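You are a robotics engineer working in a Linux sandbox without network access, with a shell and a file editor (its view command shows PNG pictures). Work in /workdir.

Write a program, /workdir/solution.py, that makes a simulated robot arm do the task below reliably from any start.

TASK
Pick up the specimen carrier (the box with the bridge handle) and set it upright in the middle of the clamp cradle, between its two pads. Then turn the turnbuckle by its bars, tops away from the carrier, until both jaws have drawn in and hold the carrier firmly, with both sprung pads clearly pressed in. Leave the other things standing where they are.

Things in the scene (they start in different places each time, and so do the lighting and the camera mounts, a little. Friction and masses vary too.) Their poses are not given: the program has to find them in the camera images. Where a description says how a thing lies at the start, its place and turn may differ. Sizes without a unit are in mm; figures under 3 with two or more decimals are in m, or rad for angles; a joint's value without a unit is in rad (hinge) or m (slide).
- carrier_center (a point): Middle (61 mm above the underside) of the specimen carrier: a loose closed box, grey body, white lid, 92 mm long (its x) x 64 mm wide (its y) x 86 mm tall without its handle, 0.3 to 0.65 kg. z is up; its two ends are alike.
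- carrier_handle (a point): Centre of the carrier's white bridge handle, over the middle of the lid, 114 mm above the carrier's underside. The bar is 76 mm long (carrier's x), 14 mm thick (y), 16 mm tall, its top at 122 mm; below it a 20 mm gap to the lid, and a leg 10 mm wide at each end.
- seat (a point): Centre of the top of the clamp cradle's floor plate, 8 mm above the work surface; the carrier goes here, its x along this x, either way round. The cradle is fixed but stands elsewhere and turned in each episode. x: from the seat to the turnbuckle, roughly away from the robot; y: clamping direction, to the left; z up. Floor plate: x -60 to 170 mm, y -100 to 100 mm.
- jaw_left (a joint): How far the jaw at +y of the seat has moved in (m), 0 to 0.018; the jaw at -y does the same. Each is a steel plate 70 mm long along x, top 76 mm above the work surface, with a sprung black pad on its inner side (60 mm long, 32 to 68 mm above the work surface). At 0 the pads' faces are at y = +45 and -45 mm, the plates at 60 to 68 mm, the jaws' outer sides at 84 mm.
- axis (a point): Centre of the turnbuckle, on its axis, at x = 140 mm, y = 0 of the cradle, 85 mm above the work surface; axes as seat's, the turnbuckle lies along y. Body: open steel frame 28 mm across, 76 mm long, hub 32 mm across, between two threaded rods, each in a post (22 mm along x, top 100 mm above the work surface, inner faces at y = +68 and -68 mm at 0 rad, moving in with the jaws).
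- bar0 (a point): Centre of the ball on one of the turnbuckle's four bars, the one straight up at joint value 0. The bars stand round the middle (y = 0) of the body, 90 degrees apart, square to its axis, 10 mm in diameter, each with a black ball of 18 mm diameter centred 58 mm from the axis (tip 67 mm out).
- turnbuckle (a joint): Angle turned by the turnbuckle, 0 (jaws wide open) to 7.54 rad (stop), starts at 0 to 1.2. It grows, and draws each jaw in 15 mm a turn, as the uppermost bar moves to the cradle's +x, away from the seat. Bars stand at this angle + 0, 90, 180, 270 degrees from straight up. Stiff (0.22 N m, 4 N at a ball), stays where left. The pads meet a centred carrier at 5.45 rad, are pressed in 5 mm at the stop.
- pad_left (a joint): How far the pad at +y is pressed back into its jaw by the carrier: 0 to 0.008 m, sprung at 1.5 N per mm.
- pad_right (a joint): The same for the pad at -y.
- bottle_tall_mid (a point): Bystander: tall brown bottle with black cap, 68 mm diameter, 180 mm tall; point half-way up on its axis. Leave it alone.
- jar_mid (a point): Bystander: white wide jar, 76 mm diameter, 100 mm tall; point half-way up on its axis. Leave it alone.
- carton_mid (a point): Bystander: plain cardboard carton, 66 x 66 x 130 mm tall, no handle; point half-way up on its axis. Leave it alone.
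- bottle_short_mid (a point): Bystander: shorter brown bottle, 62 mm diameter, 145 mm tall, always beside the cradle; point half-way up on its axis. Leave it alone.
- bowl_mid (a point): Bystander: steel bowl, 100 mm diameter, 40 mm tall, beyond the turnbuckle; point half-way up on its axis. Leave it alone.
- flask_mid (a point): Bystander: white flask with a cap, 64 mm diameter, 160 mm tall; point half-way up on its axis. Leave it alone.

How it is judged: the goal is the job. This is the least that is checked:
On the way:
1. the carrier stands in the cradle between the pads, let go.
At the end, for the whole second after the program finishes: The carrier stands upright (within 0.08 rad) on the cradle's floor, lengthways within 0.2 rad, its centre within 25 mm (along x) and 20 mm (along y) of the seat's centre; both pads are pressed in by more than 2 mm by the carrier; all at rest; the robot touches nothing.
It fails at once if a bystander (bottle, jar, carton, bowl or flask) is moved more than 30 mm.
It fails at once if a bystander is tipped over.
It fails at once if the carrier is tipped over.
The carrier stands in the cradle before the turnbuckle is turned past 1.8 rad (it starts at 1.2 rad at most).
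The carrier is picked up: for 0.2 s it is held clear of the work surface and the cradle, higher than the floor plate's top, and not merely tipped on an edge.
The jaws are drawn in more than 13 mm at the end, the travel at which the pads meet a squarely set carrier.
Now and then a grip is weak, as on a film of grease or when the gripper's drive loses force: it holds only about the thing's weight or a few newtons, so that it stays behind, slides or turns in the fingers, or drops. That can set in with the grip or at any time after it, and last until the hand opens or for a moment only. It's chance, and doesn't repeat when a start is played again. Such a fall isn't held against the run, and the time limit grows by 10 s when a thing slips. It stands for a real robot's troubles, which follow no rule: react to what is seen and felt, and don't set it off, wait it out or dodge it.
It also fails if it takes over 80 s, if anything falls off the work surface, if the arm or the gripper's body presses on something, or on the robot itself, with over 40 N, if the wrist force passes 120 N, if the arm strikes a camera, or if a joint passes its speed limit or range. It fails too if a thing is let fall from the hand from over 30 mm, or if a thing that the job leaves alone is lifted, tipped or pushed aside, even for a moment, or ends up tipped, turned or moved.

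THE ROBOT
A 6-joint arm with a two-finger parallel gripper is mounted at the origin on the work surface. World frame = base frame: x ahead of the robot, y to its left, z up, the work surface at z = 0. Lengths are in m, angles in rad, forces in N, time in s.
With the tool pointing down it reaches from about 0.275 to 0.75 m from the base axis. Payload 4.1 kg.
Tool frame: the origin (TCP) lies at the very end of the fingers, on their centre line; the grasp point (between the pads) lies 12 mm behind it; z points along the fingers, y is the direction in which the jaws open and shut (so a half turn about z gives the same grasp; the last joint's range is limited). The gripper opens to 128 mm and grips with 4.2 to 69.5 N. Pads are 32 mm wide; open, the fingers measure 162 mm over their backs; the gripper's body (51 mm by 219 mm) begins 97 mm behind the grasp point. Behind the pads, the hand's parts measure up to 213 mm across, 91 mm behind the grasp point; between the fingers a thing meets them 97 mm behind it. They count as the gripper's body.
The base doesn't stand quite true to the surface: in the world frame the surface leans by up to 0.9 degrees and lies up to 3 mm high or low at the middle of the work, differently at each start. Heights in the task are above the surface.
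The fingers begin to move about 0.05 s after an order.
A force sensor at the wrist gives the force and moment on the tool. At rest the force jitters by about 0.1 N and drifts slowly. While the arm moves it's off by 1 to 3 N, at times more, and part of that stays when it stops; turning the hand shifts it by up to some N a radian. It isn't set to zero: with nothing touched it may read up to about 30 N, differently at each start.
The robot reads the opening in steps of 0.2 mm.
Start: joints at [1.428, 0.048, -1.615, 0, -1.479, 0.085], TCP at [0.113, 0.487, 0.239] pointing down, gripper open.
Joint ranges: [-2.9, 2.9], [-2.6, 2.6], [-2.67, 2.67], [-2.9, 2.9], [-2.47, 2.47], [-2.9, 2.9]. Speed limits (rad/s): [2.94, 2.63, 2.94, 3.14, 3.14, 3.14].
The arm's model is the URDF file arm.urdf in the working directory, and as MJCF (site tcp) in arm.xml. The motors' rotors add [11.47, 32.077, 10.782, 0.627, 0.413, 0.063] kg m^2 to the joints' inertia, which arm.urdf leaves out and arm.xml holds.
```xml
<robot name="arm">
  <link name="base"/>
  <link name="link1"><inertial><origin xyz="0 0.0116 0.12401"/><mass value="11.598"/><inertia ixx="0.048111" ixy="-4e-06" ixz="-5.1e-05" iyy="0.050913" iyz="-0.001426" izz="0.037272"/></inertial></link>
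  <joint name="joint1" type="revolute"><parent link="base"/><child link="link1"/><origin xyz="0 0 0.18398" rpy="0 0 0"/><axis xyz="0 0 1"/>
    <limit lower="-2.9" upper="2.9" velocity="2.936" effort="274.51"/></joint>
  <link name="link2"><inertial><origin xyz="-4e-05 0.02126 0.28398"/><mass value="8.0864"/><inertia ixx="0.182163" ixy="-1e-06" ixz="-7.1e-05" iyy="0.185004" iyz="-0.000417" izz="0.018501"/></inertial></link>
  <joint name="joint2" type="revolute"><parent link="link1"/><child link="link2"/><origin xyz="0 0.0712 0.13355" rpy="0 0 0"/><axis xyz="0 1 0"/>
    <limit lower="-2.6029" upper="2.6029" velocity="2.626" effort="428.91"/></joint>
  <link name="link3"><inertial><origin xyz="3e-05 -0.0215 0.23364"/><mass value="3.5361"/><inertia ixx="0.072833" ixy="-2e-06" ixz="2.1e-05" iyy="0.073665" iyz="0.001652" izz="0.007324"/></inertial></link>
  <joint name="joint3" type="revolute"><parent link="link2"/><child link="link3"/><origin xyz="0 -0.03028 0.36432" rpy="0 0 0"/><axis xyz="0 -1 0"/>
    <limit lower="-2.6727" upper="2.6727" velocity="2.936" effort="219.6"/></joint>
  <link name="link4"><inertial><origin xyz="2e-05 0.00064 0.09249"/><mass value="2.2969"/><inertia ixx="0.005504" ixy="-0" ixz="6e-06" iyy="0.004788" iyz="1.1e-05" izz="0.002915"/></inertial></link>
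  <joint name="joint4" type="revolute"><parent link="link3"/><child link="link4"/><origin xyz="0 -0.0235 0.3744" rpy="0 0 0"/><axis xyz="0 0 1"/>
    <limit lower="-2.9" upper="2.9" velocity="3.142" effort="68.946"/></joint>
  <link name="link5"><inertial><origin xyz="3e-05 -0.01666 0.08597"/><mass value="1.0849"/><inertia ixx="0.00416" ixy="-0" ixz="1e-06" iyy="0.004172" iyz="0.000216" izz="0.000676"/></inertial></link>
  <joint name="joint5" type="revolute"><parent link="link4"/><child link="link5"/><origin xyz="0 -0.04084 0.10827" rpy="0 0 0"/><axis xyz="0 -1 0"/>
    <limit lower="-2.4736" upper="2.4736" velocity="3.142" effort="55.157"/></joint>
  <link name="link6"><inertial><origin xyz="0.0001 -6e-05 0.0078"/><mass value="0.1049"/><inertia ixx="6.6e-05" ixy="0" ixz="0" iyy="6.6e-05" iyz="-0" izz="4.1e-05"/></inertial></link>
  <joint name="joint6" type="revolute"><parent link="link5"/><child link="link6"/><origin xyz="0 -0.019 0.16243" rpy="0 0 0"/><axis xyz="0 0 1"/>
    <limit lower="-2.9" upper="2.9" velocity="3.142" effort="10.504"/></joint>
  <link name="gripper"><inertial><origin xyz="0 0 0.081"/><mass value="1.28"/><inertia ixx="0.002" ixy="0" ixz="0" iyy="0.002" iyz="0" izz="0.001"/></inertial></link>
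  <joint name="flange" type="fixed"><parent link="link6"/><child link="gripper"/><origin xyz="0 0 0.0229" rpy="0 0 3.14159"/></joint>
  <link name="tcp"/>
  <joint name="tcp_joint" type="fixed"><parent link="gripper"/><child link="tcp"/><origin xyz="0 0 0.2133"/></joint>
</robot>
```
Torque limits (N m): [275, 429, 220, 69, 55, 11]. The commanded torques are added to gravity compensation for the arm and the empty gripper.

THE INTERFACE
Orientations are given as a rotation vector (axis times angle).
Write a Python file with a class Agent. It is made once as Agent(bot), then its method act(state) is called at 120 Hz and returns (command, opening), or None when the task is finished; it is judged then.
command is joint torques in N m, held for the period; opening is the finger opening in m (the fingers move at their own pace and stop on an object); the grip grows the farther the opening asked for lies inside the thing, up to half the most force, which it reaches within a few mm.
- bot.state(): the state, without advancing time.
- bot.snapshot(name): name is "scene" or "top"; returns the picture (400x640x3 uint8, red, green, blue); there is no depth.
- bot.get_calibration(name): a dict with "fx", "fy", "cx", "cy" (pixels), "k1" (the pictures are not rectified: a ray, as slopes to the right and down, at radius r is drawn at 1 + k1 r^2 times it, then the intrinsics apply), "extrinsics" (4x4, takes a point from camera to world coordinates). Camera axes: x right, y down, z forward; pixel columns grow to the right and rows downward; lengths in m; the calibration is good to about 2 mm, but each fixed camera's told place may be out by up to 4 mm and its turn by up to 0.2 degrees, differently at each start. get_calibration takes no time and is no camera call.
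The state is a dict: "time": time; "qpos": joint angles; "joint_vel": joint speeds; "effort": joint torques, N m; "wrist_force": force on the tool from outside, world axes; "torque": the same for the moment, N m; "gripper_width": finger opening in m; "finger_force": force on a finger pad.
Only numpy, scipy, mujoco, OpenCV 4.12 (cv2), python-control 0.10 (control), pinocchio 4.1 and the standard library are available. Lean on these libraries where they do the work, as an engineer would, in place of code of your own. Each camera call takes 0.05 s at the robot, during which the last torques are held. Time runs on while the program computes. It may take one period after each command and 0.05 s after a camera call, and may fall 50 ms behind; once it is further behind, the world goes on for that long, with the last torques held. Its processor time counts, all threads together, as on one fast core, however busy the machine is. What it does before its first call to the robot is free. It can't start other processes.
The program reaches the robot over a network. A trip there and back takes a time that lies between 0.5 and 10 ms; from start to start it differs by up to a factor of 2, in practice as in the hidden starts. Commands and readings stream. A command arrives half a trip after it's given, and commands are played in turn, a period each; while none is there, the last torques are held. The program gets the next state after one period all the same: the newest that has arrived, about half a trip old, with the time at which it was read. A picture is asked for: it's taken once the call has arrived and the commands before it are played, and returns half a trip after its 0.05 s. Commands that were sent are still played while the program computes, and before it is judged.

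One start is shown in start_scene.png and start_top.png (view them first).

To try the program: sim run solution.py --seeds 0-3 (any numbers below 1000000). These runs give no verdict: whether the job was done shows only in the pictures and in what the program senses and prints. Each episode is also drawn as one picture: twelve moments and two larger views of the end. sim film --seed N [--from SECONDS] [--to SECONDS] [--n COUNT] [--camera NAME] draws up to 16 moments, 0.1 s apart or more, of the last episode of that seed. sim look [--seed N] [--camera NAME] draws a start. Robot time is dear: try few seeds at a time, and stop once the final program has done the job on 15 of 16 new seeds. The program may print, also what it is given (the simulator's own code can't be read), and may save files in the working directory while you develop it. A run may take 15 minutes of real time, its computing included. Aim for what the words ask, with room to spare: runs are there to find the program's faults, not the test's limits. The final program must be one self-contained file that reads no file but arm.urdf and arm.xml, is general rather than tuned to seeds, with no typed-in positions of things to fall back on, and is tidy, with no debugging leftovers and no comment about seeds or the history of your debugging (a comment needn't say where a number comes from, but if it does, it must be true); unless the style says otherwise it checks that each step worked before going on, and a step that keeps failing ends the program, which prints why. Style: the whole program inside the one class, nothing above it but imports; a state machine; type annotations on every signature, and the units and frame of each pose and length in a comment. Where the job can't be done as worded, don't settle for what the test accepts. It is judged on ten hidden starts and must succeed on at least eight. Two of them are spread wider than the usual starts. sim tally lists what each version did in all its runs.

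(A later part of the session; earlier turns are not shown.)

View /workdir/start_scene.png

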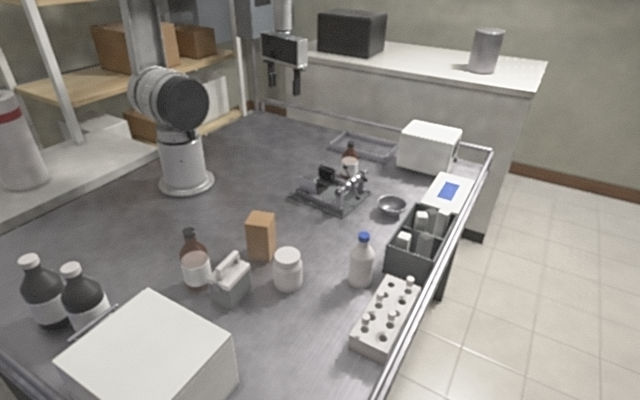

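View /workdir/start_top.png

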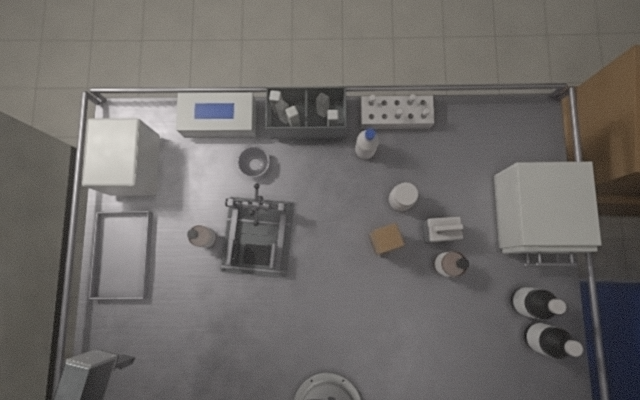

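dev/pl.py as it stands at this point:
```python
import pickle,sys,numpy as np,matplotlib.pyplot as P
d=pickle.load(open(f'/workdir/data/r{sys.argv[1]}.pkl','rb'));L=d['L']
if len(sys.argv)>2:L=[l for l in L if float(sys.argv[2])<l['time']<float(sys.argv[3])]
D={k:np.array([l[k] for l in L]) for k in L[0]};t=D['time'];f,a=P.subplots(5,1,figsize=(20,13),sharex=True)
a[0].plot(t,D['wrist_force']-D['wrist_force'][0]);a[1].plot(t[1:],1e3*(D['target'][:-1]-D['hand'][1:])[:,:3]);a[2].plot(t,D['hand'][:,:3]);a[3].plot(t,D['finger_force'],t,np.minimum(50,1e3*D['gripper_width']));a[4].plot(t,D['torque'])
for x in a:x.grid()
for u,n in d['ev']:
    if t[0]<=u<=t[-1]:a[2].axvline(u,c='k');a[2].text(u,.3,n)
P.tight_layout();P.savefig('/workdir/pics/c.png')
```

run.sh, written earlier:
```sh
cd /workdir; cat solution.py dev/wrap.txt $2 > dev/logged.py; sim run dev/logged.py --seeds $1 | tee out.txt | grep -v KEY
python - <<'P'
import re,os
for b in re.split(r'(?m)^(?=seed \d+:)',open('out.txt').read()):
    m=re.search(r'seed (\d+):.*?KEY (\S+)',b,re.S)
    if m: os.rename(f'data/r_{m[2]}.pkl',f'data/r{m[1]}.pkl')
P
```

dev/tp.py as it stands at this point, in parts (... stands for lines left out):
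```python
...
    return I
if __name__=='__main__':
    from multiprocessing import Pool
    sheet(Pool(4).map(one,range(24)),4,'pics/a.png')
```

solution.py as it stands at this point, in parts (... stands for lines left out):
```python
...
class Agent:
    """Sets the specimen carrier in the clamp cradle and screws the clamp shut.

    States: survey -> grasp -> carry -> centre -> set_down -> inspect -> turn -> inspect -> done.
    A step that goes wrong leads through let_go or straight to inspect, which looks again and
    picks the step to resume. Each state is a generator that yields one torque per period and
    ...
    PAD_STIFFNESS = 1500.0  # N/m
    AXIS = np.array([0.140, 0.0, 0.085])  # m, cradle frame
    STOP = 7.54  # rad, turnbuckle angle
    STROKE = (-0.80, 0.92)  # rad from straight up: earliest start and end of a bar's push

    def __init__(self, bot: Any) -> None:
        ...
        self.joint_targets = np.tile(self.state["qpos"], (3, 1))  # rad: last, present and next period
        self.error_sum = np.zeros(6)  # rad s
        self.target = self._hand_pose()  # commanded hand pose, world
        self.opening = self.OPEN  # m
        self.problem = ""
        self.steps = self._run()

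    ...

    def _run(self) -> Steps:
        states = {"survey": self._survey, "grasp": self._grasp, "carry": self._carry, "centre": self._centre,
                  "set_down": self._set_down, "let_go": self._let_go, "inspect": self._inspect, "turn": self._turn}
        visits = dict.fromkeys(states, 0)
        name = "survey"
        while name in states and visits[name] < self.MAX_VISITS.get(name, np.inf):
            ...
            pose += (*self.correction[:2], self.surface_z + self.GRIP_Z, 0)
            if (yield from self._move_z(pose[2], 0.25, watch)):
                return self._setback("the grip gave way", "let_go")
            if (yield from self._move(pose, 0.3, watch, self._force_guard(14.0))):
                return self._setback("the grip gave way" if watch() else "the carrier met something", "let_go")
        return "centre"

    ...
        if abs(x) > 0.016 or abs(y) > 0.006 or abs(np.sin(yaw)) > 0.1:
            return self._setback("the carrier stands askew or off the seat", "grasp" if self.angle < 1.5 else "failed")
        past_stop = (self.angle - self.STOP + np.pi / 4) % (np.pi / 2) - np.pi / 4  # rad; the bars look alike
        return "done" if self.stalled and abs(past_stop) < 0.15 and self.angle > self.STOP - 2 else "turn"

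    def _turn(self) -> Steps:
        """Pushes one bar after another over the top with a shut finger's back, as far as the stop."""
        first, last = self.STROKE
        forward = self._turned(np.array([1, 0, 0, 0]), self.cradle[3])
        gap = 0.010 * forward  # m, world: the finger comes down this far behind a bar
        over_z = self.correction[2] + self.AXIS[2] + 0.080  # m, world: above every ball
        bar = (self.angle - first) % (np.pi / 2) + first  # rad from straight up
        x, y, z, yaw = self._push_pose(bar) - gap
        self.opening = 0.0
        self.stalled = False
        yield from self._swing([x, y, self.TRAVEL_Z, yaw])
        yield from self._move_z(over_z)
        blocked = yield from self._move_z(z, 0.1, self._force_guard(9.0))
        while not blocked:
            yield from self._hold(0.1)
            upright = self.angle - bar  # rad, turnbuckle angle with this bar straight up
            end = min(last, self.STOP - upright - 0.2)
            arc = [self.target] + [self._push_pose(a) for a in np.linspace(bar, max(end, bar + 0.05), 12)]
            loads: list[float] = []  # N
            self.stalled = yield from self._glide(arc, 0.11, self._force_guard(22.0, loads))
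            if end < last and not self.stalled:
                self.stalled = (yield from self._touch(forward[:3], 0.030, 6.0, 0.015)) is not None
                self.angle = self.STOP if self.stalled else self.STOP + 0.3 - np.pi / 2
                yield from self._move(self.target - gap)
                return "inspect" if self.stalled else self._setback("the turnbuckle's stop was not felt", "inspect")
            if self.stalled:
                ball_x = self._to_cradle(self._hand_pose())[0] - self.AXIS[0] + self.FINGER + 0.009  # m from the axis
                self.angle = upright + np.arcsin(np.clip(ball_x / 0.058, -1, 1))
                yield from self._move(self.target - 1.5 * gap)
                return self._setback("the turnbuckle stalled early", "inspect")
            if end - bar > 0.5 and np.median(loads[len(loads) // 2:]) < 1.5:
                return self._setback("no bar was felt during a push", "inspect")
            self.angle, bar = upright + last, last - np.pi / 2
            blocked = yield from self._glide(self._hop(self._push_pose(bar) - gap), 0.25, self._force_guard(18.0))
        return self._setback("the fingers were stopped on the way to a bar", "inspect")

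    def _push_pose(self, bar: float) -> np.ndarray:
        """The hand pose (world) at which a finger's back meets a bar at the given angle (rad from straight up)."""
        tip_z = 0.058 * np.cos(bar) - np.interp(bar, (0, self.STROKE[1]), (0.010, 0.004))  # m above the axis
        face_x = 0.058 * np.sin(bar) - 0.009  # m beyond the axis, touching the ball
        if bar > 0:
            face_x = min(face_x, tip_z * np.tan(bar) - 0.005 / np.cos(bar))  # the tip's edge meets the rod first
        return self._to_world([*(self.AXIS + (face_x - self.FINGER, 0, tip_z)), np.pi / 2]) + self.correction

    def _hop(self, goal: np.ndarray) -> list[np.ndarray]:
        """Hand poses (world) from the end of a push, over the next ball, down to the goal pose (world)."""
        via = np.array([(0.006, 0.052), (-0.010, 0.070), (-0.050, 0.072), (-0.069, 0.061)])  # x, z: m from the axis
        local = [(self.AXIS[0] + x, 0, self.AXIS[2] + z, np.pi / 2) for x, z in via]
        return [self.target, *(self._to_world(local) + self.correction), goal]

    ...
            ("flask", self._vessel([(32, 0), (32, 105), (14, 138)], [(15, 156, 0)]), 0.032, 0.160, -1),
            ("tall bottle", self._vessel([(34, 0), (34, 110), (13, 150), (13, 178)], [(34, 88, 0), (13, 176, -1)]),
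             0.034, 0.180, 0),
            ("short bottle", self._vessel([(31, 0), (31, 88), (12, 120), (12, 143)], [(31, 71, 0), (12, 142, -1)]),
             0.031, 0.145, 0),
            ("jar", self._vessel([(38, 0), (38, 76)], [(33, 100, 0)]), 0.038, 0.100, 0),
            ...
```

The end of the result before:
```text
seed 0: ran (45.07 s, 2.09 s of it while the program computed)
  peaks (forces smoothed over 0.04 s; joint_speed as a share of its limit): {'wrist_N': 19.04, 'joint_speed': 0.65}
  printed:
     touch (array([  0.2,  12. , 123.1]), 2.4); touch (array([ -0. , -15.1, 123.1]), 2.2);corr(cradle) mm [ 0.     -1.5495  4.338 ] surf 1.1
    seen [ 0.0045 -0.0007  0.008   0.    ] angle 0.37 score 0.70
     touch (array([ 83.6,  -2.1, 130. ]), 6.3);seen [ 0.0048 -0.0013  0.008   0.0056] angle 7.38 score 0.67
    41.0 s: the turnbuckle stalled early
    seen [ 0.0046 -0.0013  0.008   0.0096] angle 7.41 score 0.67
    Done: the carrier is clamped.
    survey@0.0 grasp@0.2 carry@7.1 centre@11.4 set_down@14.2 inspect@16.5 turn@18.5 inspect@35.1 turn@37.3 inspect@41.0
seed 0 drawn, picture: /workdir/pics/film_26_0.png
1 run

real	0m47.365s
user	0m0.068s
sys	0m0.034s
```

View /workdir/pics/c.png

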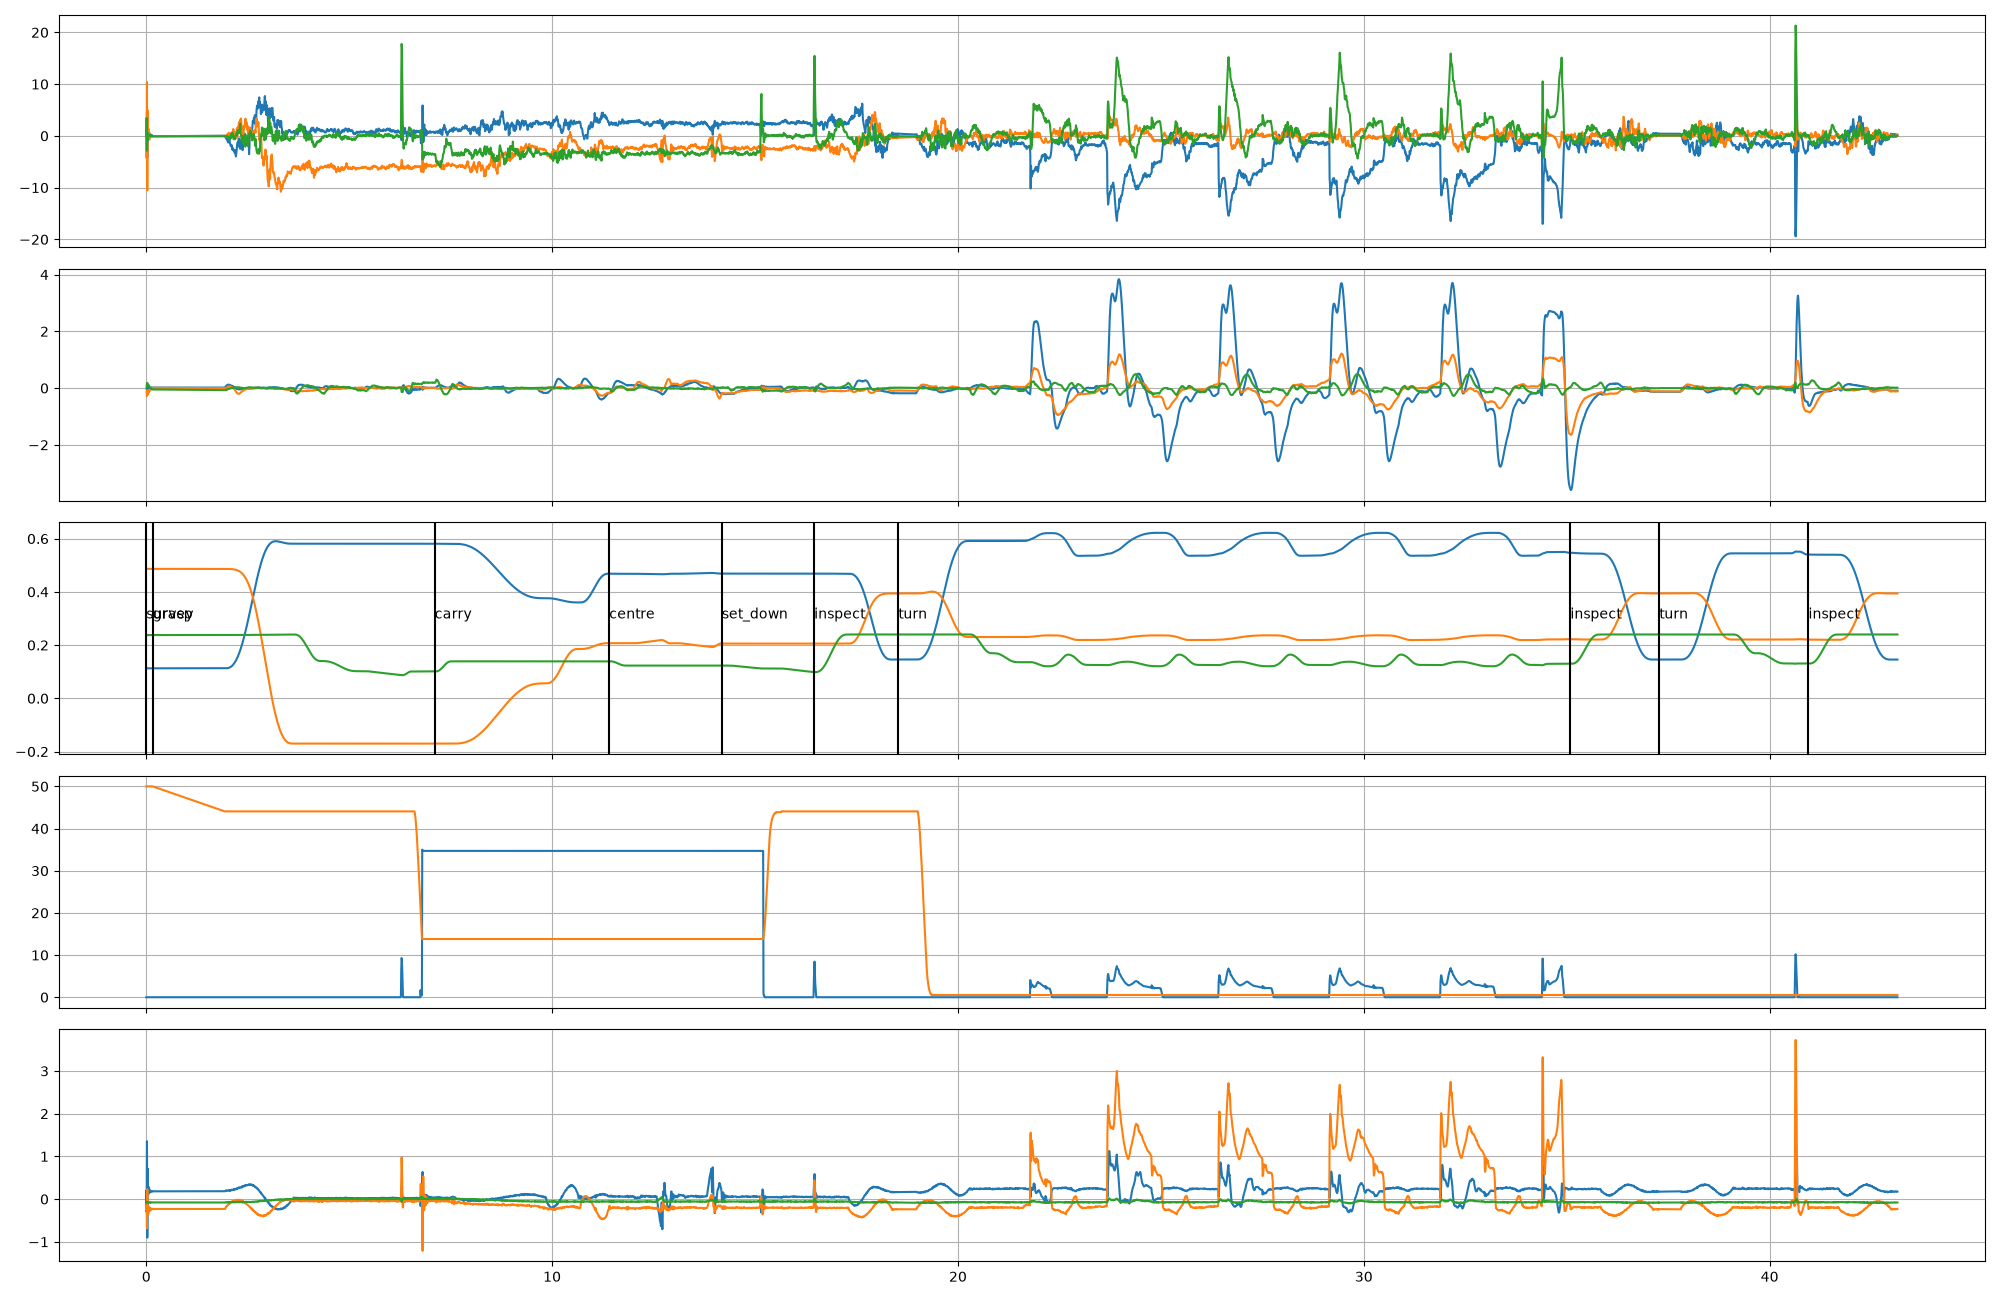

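```bash
cd /workdir; python - <<'E'
s=open('solution.py').read()
def R(a,b):
    global s
    assert s.count(a)==1,a
    s=s.replace(a,b)
R("STROKE = (-0.80, 0.92)","STROKE = (-0.72, 0.92)")
R("""        self.opening = self.OPEN  # m
""","""        self.joint_targets[:] = self._solve_joints(self.target)
        self.opening = self.OPEN  # m
""")
R("""        forward = self._turned(np.array([1, 0, 0, 0]), self.cradle[3])
        gap = 0.010 * forward  # m, world: the finger comes down this far behind a bar
""","""        uphill = self._turned(np.array([0.8, 0, 0.6, 0]), self.cradle[3])  # world: steeper than a ball rises
        gap = 0.012 * uphill  # m, world: the run-up to a bar
""")
R("self._touch(forward[:3], 0.030, 6.0, 0.015)","self._touch(uphill[:3], 0.030, 9.0, 0.018)")
R("""        \"\"\"The hand pose (world) at which a finger's back meets a bar at the given angle (rad from straight up).\"\"\"
        tip_z = 0.058 * np.cos(bar) - np.interp(bar, (0, self.STROKE[1]), (0.010, 0.004))  # m above the axis
""","""        \"\"\"The hand pose (world) at which a finger's back meets a bar at the given angle (rad from straight up).

        The finger climbs faster than a rising ball, so that friction helps it over the top and cannot lock it.
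        \"\"\"
        overlap = np.interp(bar, (self.STROKE[0], 0, self.STROKE[1]), (0.020, 0.008, 0.004))  # m below the ball's centre
        tip_z = 0.058 * np.cos(bar) - overlap  # m above the axis
""")
R("""            if (yield from self._move(pose, 0.3, watch, self._force_guard(14.0))):
""","""            limit = 12.0 + 8.0 * abs(pose[3] - self.target[3])  # N; turning the hand shifts the reading
            if (yield from self._move(pose, 0.3, watch, self._force_guard(limit))):
""")
a=s.index("    def _turn(self)");b=s.index("    def _push_pose")
s=s[:a]+'''    def _turn(self) -> Steps:
        """Pushes one bar after another over the top with a shut finger's back, until the stop is near."""
        first, last = self.STROKE
        bar = (self.angle - first) % (np.pi / 2) + first  # rad from straight up
        x, y, z, yaw = self._run_up_pose(bar)
        self.opening = 0.0
        self.stalled = False
        yield from self._swing([x, y, self.TRAVEL_Z, yaw])
        yield from self._move_z(self.correction[2] + self.AXIS[2] + 0.080)
        blocked = yield from self._move_z(z, 0.1, self._force_guard(9.0))
        while not blocked:
            upright = self.angle - bar  # rad, turnbuckle angle with this bar straight up
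            if upright + last > self.STOP:
                return "tighten"
            yield from self._hold(0.1)
            arc = [self.target] + [self._push_pose(a) for a in np.linspace(bar, last, 12)]
            loads: list[float] = []  # N
            if (yield from self._glide(arc, 0.11, self._force_guard(24.0, loads))):
                ball_x = self._to_cradle(self._hand_pose())[0] - self.AXIS[0] + self.FINGER + 0.009  # m from the axis
                self.angle = upright + np.arcsin(np.clip(ball_x / 0.058, -1, 1))
                self.stalled = True
                yield from self._back_off()
                return self._setback("the turnbuckle stalled early", "inspect")
            if last - bar > 0.5 and np.median(loads[len(loads) // 2:]) < 1.5:
                return self._setback("no bar was felt during a push", "inspect")
            self.angle, bar = upright + last, last - np.pi / 2
            blocked = yield from self._glide(self._hop(self._run_up_pose(bar)), 0.25, self._force_guard(18.0))
        return self._setback("the fingers were stopped on the way to a bar", "inspect")

    def _tighten(self) -> Steps:
        """Eases the last bar, from a finger just behind it, against the turnbuckle's stop."""
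        uphill = self._turned(np.array([0.83, 0.0, 0.56]), self.cradle[3])  # world: steeper than the ball rises
        felt = yield from self._touch(uphill, 0.050, 14.0, 0.02)
        self.stalled = felt is not None
        self.angle = self.STOP if self.stalled else self.STOP + 0.3 - np.pi / 2
        yield from self._back_off()
        return "inspect" if self.stalled else self._setback("the turnbuckle's stop was not felt", "inspect")

    def _back_off(self) -> Steps:
        """Takes the finger off the bar it has been pushing."""
        yield from self._move(self.target - self._turned(np.array([0.012, 0, 0, 0]), self.cradle[3]))

    def _run_up_pose(self, bar: float) -> np.ndarray:
        """The hand pose (world) from which to push a bar at the given angle (rad from straight up)."""
        offset = np.array([-0.010, 0, -0.007 if bar < 0 else 0, 0])  # m, cradle frame
        return self._push_pose(bar) + self._turned(offset, self.cradle[3])

'''+s[b:]
R('''"inspect": self._inspect, "turn": self._turn}''','''"inspect": self._inspect,
                  "turn": self._turn, "tighten": self._tighten}''')
R("inspect -> turn -> inspect -> done.","inspect -> turn -> tighten -> inspect.")
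R("abs(past_stop) < 0.15","abs(past_stop) < 0.12")
open('solution.py','w').write(s)
E
cat > dev/tb.py <<'E'
from tp import *
def one(s):
    a=Agent(Bot(s));list(a._survey());im,c=load(s)['top'];M={m[0]:m[1] for m in a._bystander_models()};o=[]
    M['carrier']=a._carrier_model()
    for n,p,r,h in a.bystanders[:5]+[('carrier',a.carrier,0,.1)]:
        if n=='short bottle':continue
        u0,v0=proj(c,p[:3]+(0,0,h/2)).astype(int)-24
        I=cv2.resize(im[v0:v0+48,u0:u0+48]*1.2,None,fx=4,fy=4,interpolation=cv2.INTER_CUBIC)
        y=p[3] if n in('carton','carrier') else np.arctan2(*(a.views['top']['eye']-p[:3])[1::-1])
        for u,v in (proj(c,a._turned(M[n][:,:3],y)+p[:3])-(u0,v0)+.5)*4:cv2.circle(I,(int(u),int(v)),1,(0,255,0),-1)
        o.append(I)
    G=a._free_poses(np.arange(20)*np.pi/20,.78);p,sc=a._find(M['carrier'],G[np.linalg.norm(G[:,:2]-a.carrier[:2],axis=1)>.06])
    B=a.bystanders;t=''
    for i,(n,q,r,h) in enumerate(B):
        if i<2:continue
        a.bystanders=B[:i];G=a._free_poses([0.],.88)
        t+=' %s %.2f/%.2f'%(n[:5],a._find(M[n],G,True)[1],a._find(M[n],G[np.linalg.norm(G[:,:2]-q[:2],axis=1)>.05],True)[1])
    print(s,'rival carrier %.2f'%sc,p[:2].round(2),t)
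    return o
from multiprocessing import Pool
sheet(sum(Pool(4).map(one,range(24)),[]),10,'pics/a.png')
E
python dev/tb.py | sort -n; bash dev/run.sh 4; python dev/pl.py 4
```

View /workdir/pics/a.png

View /workdir/pics/c.png

```text
0 rival carrier 0.26 [0.49 0.09]  tall  0.56/0.50 short 0.56/0.35 jar 0.84/0.46 bowl 0.60/0.45
1 rival carrier 0.29 [0.55 0.48]  tall  0.73/0.63 short 0.64/0.36 jar 0.79/0.46 bowl 0.62/0.44
2 rival carrier 0.30 [0.51 0.55]  tall  0.64/0.50 short 0.56/0.36 jar 0.85/0.46 bowl 0.72/0.41
3 rival carrier 0.32 [0.55 0.47]  tall  0.59/0.54 short 0.58/0.33 jar 0.76/0.52 bowl 0.68/0.38
4 rival carrier 0.28 [ 0.38 -0.12]  tall  0.59/0.48 short 0.61/0.35 jar 0.77/0.54 bowl 0.62/0.38
5 rival carrier 0.31 [ 0.44 -0.26]  tall  0.58/0.56 short 0.65/0.38 jar 0.81/0.47 bowl 0.68/0.39
6 rival carrier 0.30 [ 0.41 -0.6 ]  tall  0.62/0.51 short 0.61/0.31 jar 0.69/0.46 bowl 0.51/0.36
7 rival carrier 0.30 [ 0.5  -0.52]  tall  0.62/0.50 short 0.53/0.33 jar 0.86/0.50 bowl 0.68/0.41
8 rival carrier 0.31 [0.5  0.56]  tall  0.67/0.50 short 0.58/0.33 jar 0.82/0.48 bowl 0.56/0.39
9 rival carrier 0.31 [0.51 0.55]  tall  0.71/0.51 short 0.60/0.35 jar 0.75/0.51 bowl 0.64/0.41
10 rival carrier 0.29 [0.53 0.56]  tall  0.57/0.54 short 0.66/0.39 jar 0.88/0.45 bowl 0.67/0.42
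11 rival carrier 0.27 [ 0.49 -0.52]  tall  0.65/0.55 short 0.67/0.33 jar 0.72/0.54 bowl 0.61/0.43
12 rival carrier 0.30 [ 0.47 -0.45]  tall  0.68/0.55 short 0.60/0.41 jar 0.76/0.56 bowl 0.61/0.42
13 rival carrier 0.34 [0.51 0.55]  tall  0.60/0.53 short 0.59/0.35 jar 0.75/0.48 bowl 0.82/0.42
14 rival carrier 0.32 [0.49 0.56]  tall  0.62/0.46 short 0.64/0.33 jar 0.70/0.42 bowl 0.63/0.44
15 rival carrier 0.29 [ 0.48 -0.52]  tall  0.67/0.46 short 0.56/0.39 jar 0.61/0.47 bowl 0.75/0.42
16 rival carrier 0.28 [0.57 0.53]  tall  0.55/0.48 short 0.61/0.36 jar 0.77/0.46 bowl 0.74/0.43
17 rival carrier 0.30 [ 0.5  -0.51]  tall  0.59/0.58 short 0.60/0.38 jar 0.88/0.45 bowl 0.72/0.44
18 rival carrier 0.30 [ 0.4  -0.59]  tall  0.58/0.57 short 0.59/0.33 jar 0.78/0.47 bowl 0.58/0.37
19 rival carrier 0.32 [ 0.54 -0.05]  tall  0.62/0.52 short 0.62/0.38 jar 0.82/0.45 bowl 0.60/0.45
20 rival carrier 0.29 [0.55 0.48]  tall  0.60/0.51 short 0.63/0.31 jar 0.83/0.43 bowl 0.59/0.35
21 rival carrier 0.27 [0.33 0.56]  tall  0.55/0.46 short 0.55/0.35 jar 0.83/0.48 bowl 0.80/0.38
22 rival carrier 0.33 [ 0.78 -0.01]  tall  0.65/0.49 short 0.62/0.39 jar 0.78/0.46 bowl 0.72/0.42
23 rival carrier 0.33 [ 0.33 -0.38]  tall  0.61/0.53 short 0.65/0.37 jar 0.84/0.50 bowl 0.78/0.41
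seed 4: ran (43.15 s, 2.39 s of it while the program computed)
  peaks (forces smoothed over 0.04 s; joint_speed as a share of its limit): {'wrist_N': 25.31, 'joint_speed': 0.65}
  printed:
     touch (array([  0.2,  13.4, 124.8]), 2.3); touch (array([ -0.1, -12.4, 124.8]), 2.3);corr(cradle) mm [-0.      0.4713  3.6525] surf 2.8
    seen [-0.0016 -0.0005  0.008   0.0064] angle 0.86 score 0.74
    seen [-0.0016 -0.0005  0.008   0.0064] angle 7.52 score 0.76
    Done: the carrier is clamped.
    survey@0.0 grasp@0.2 carry@7.6 centre@12.0 set_down@16.6 inspect@19.1 turn@21.1 inspect@39.1
seed 4 drawn, picture: /workdir/pics/film_27_4.png
1 run
```

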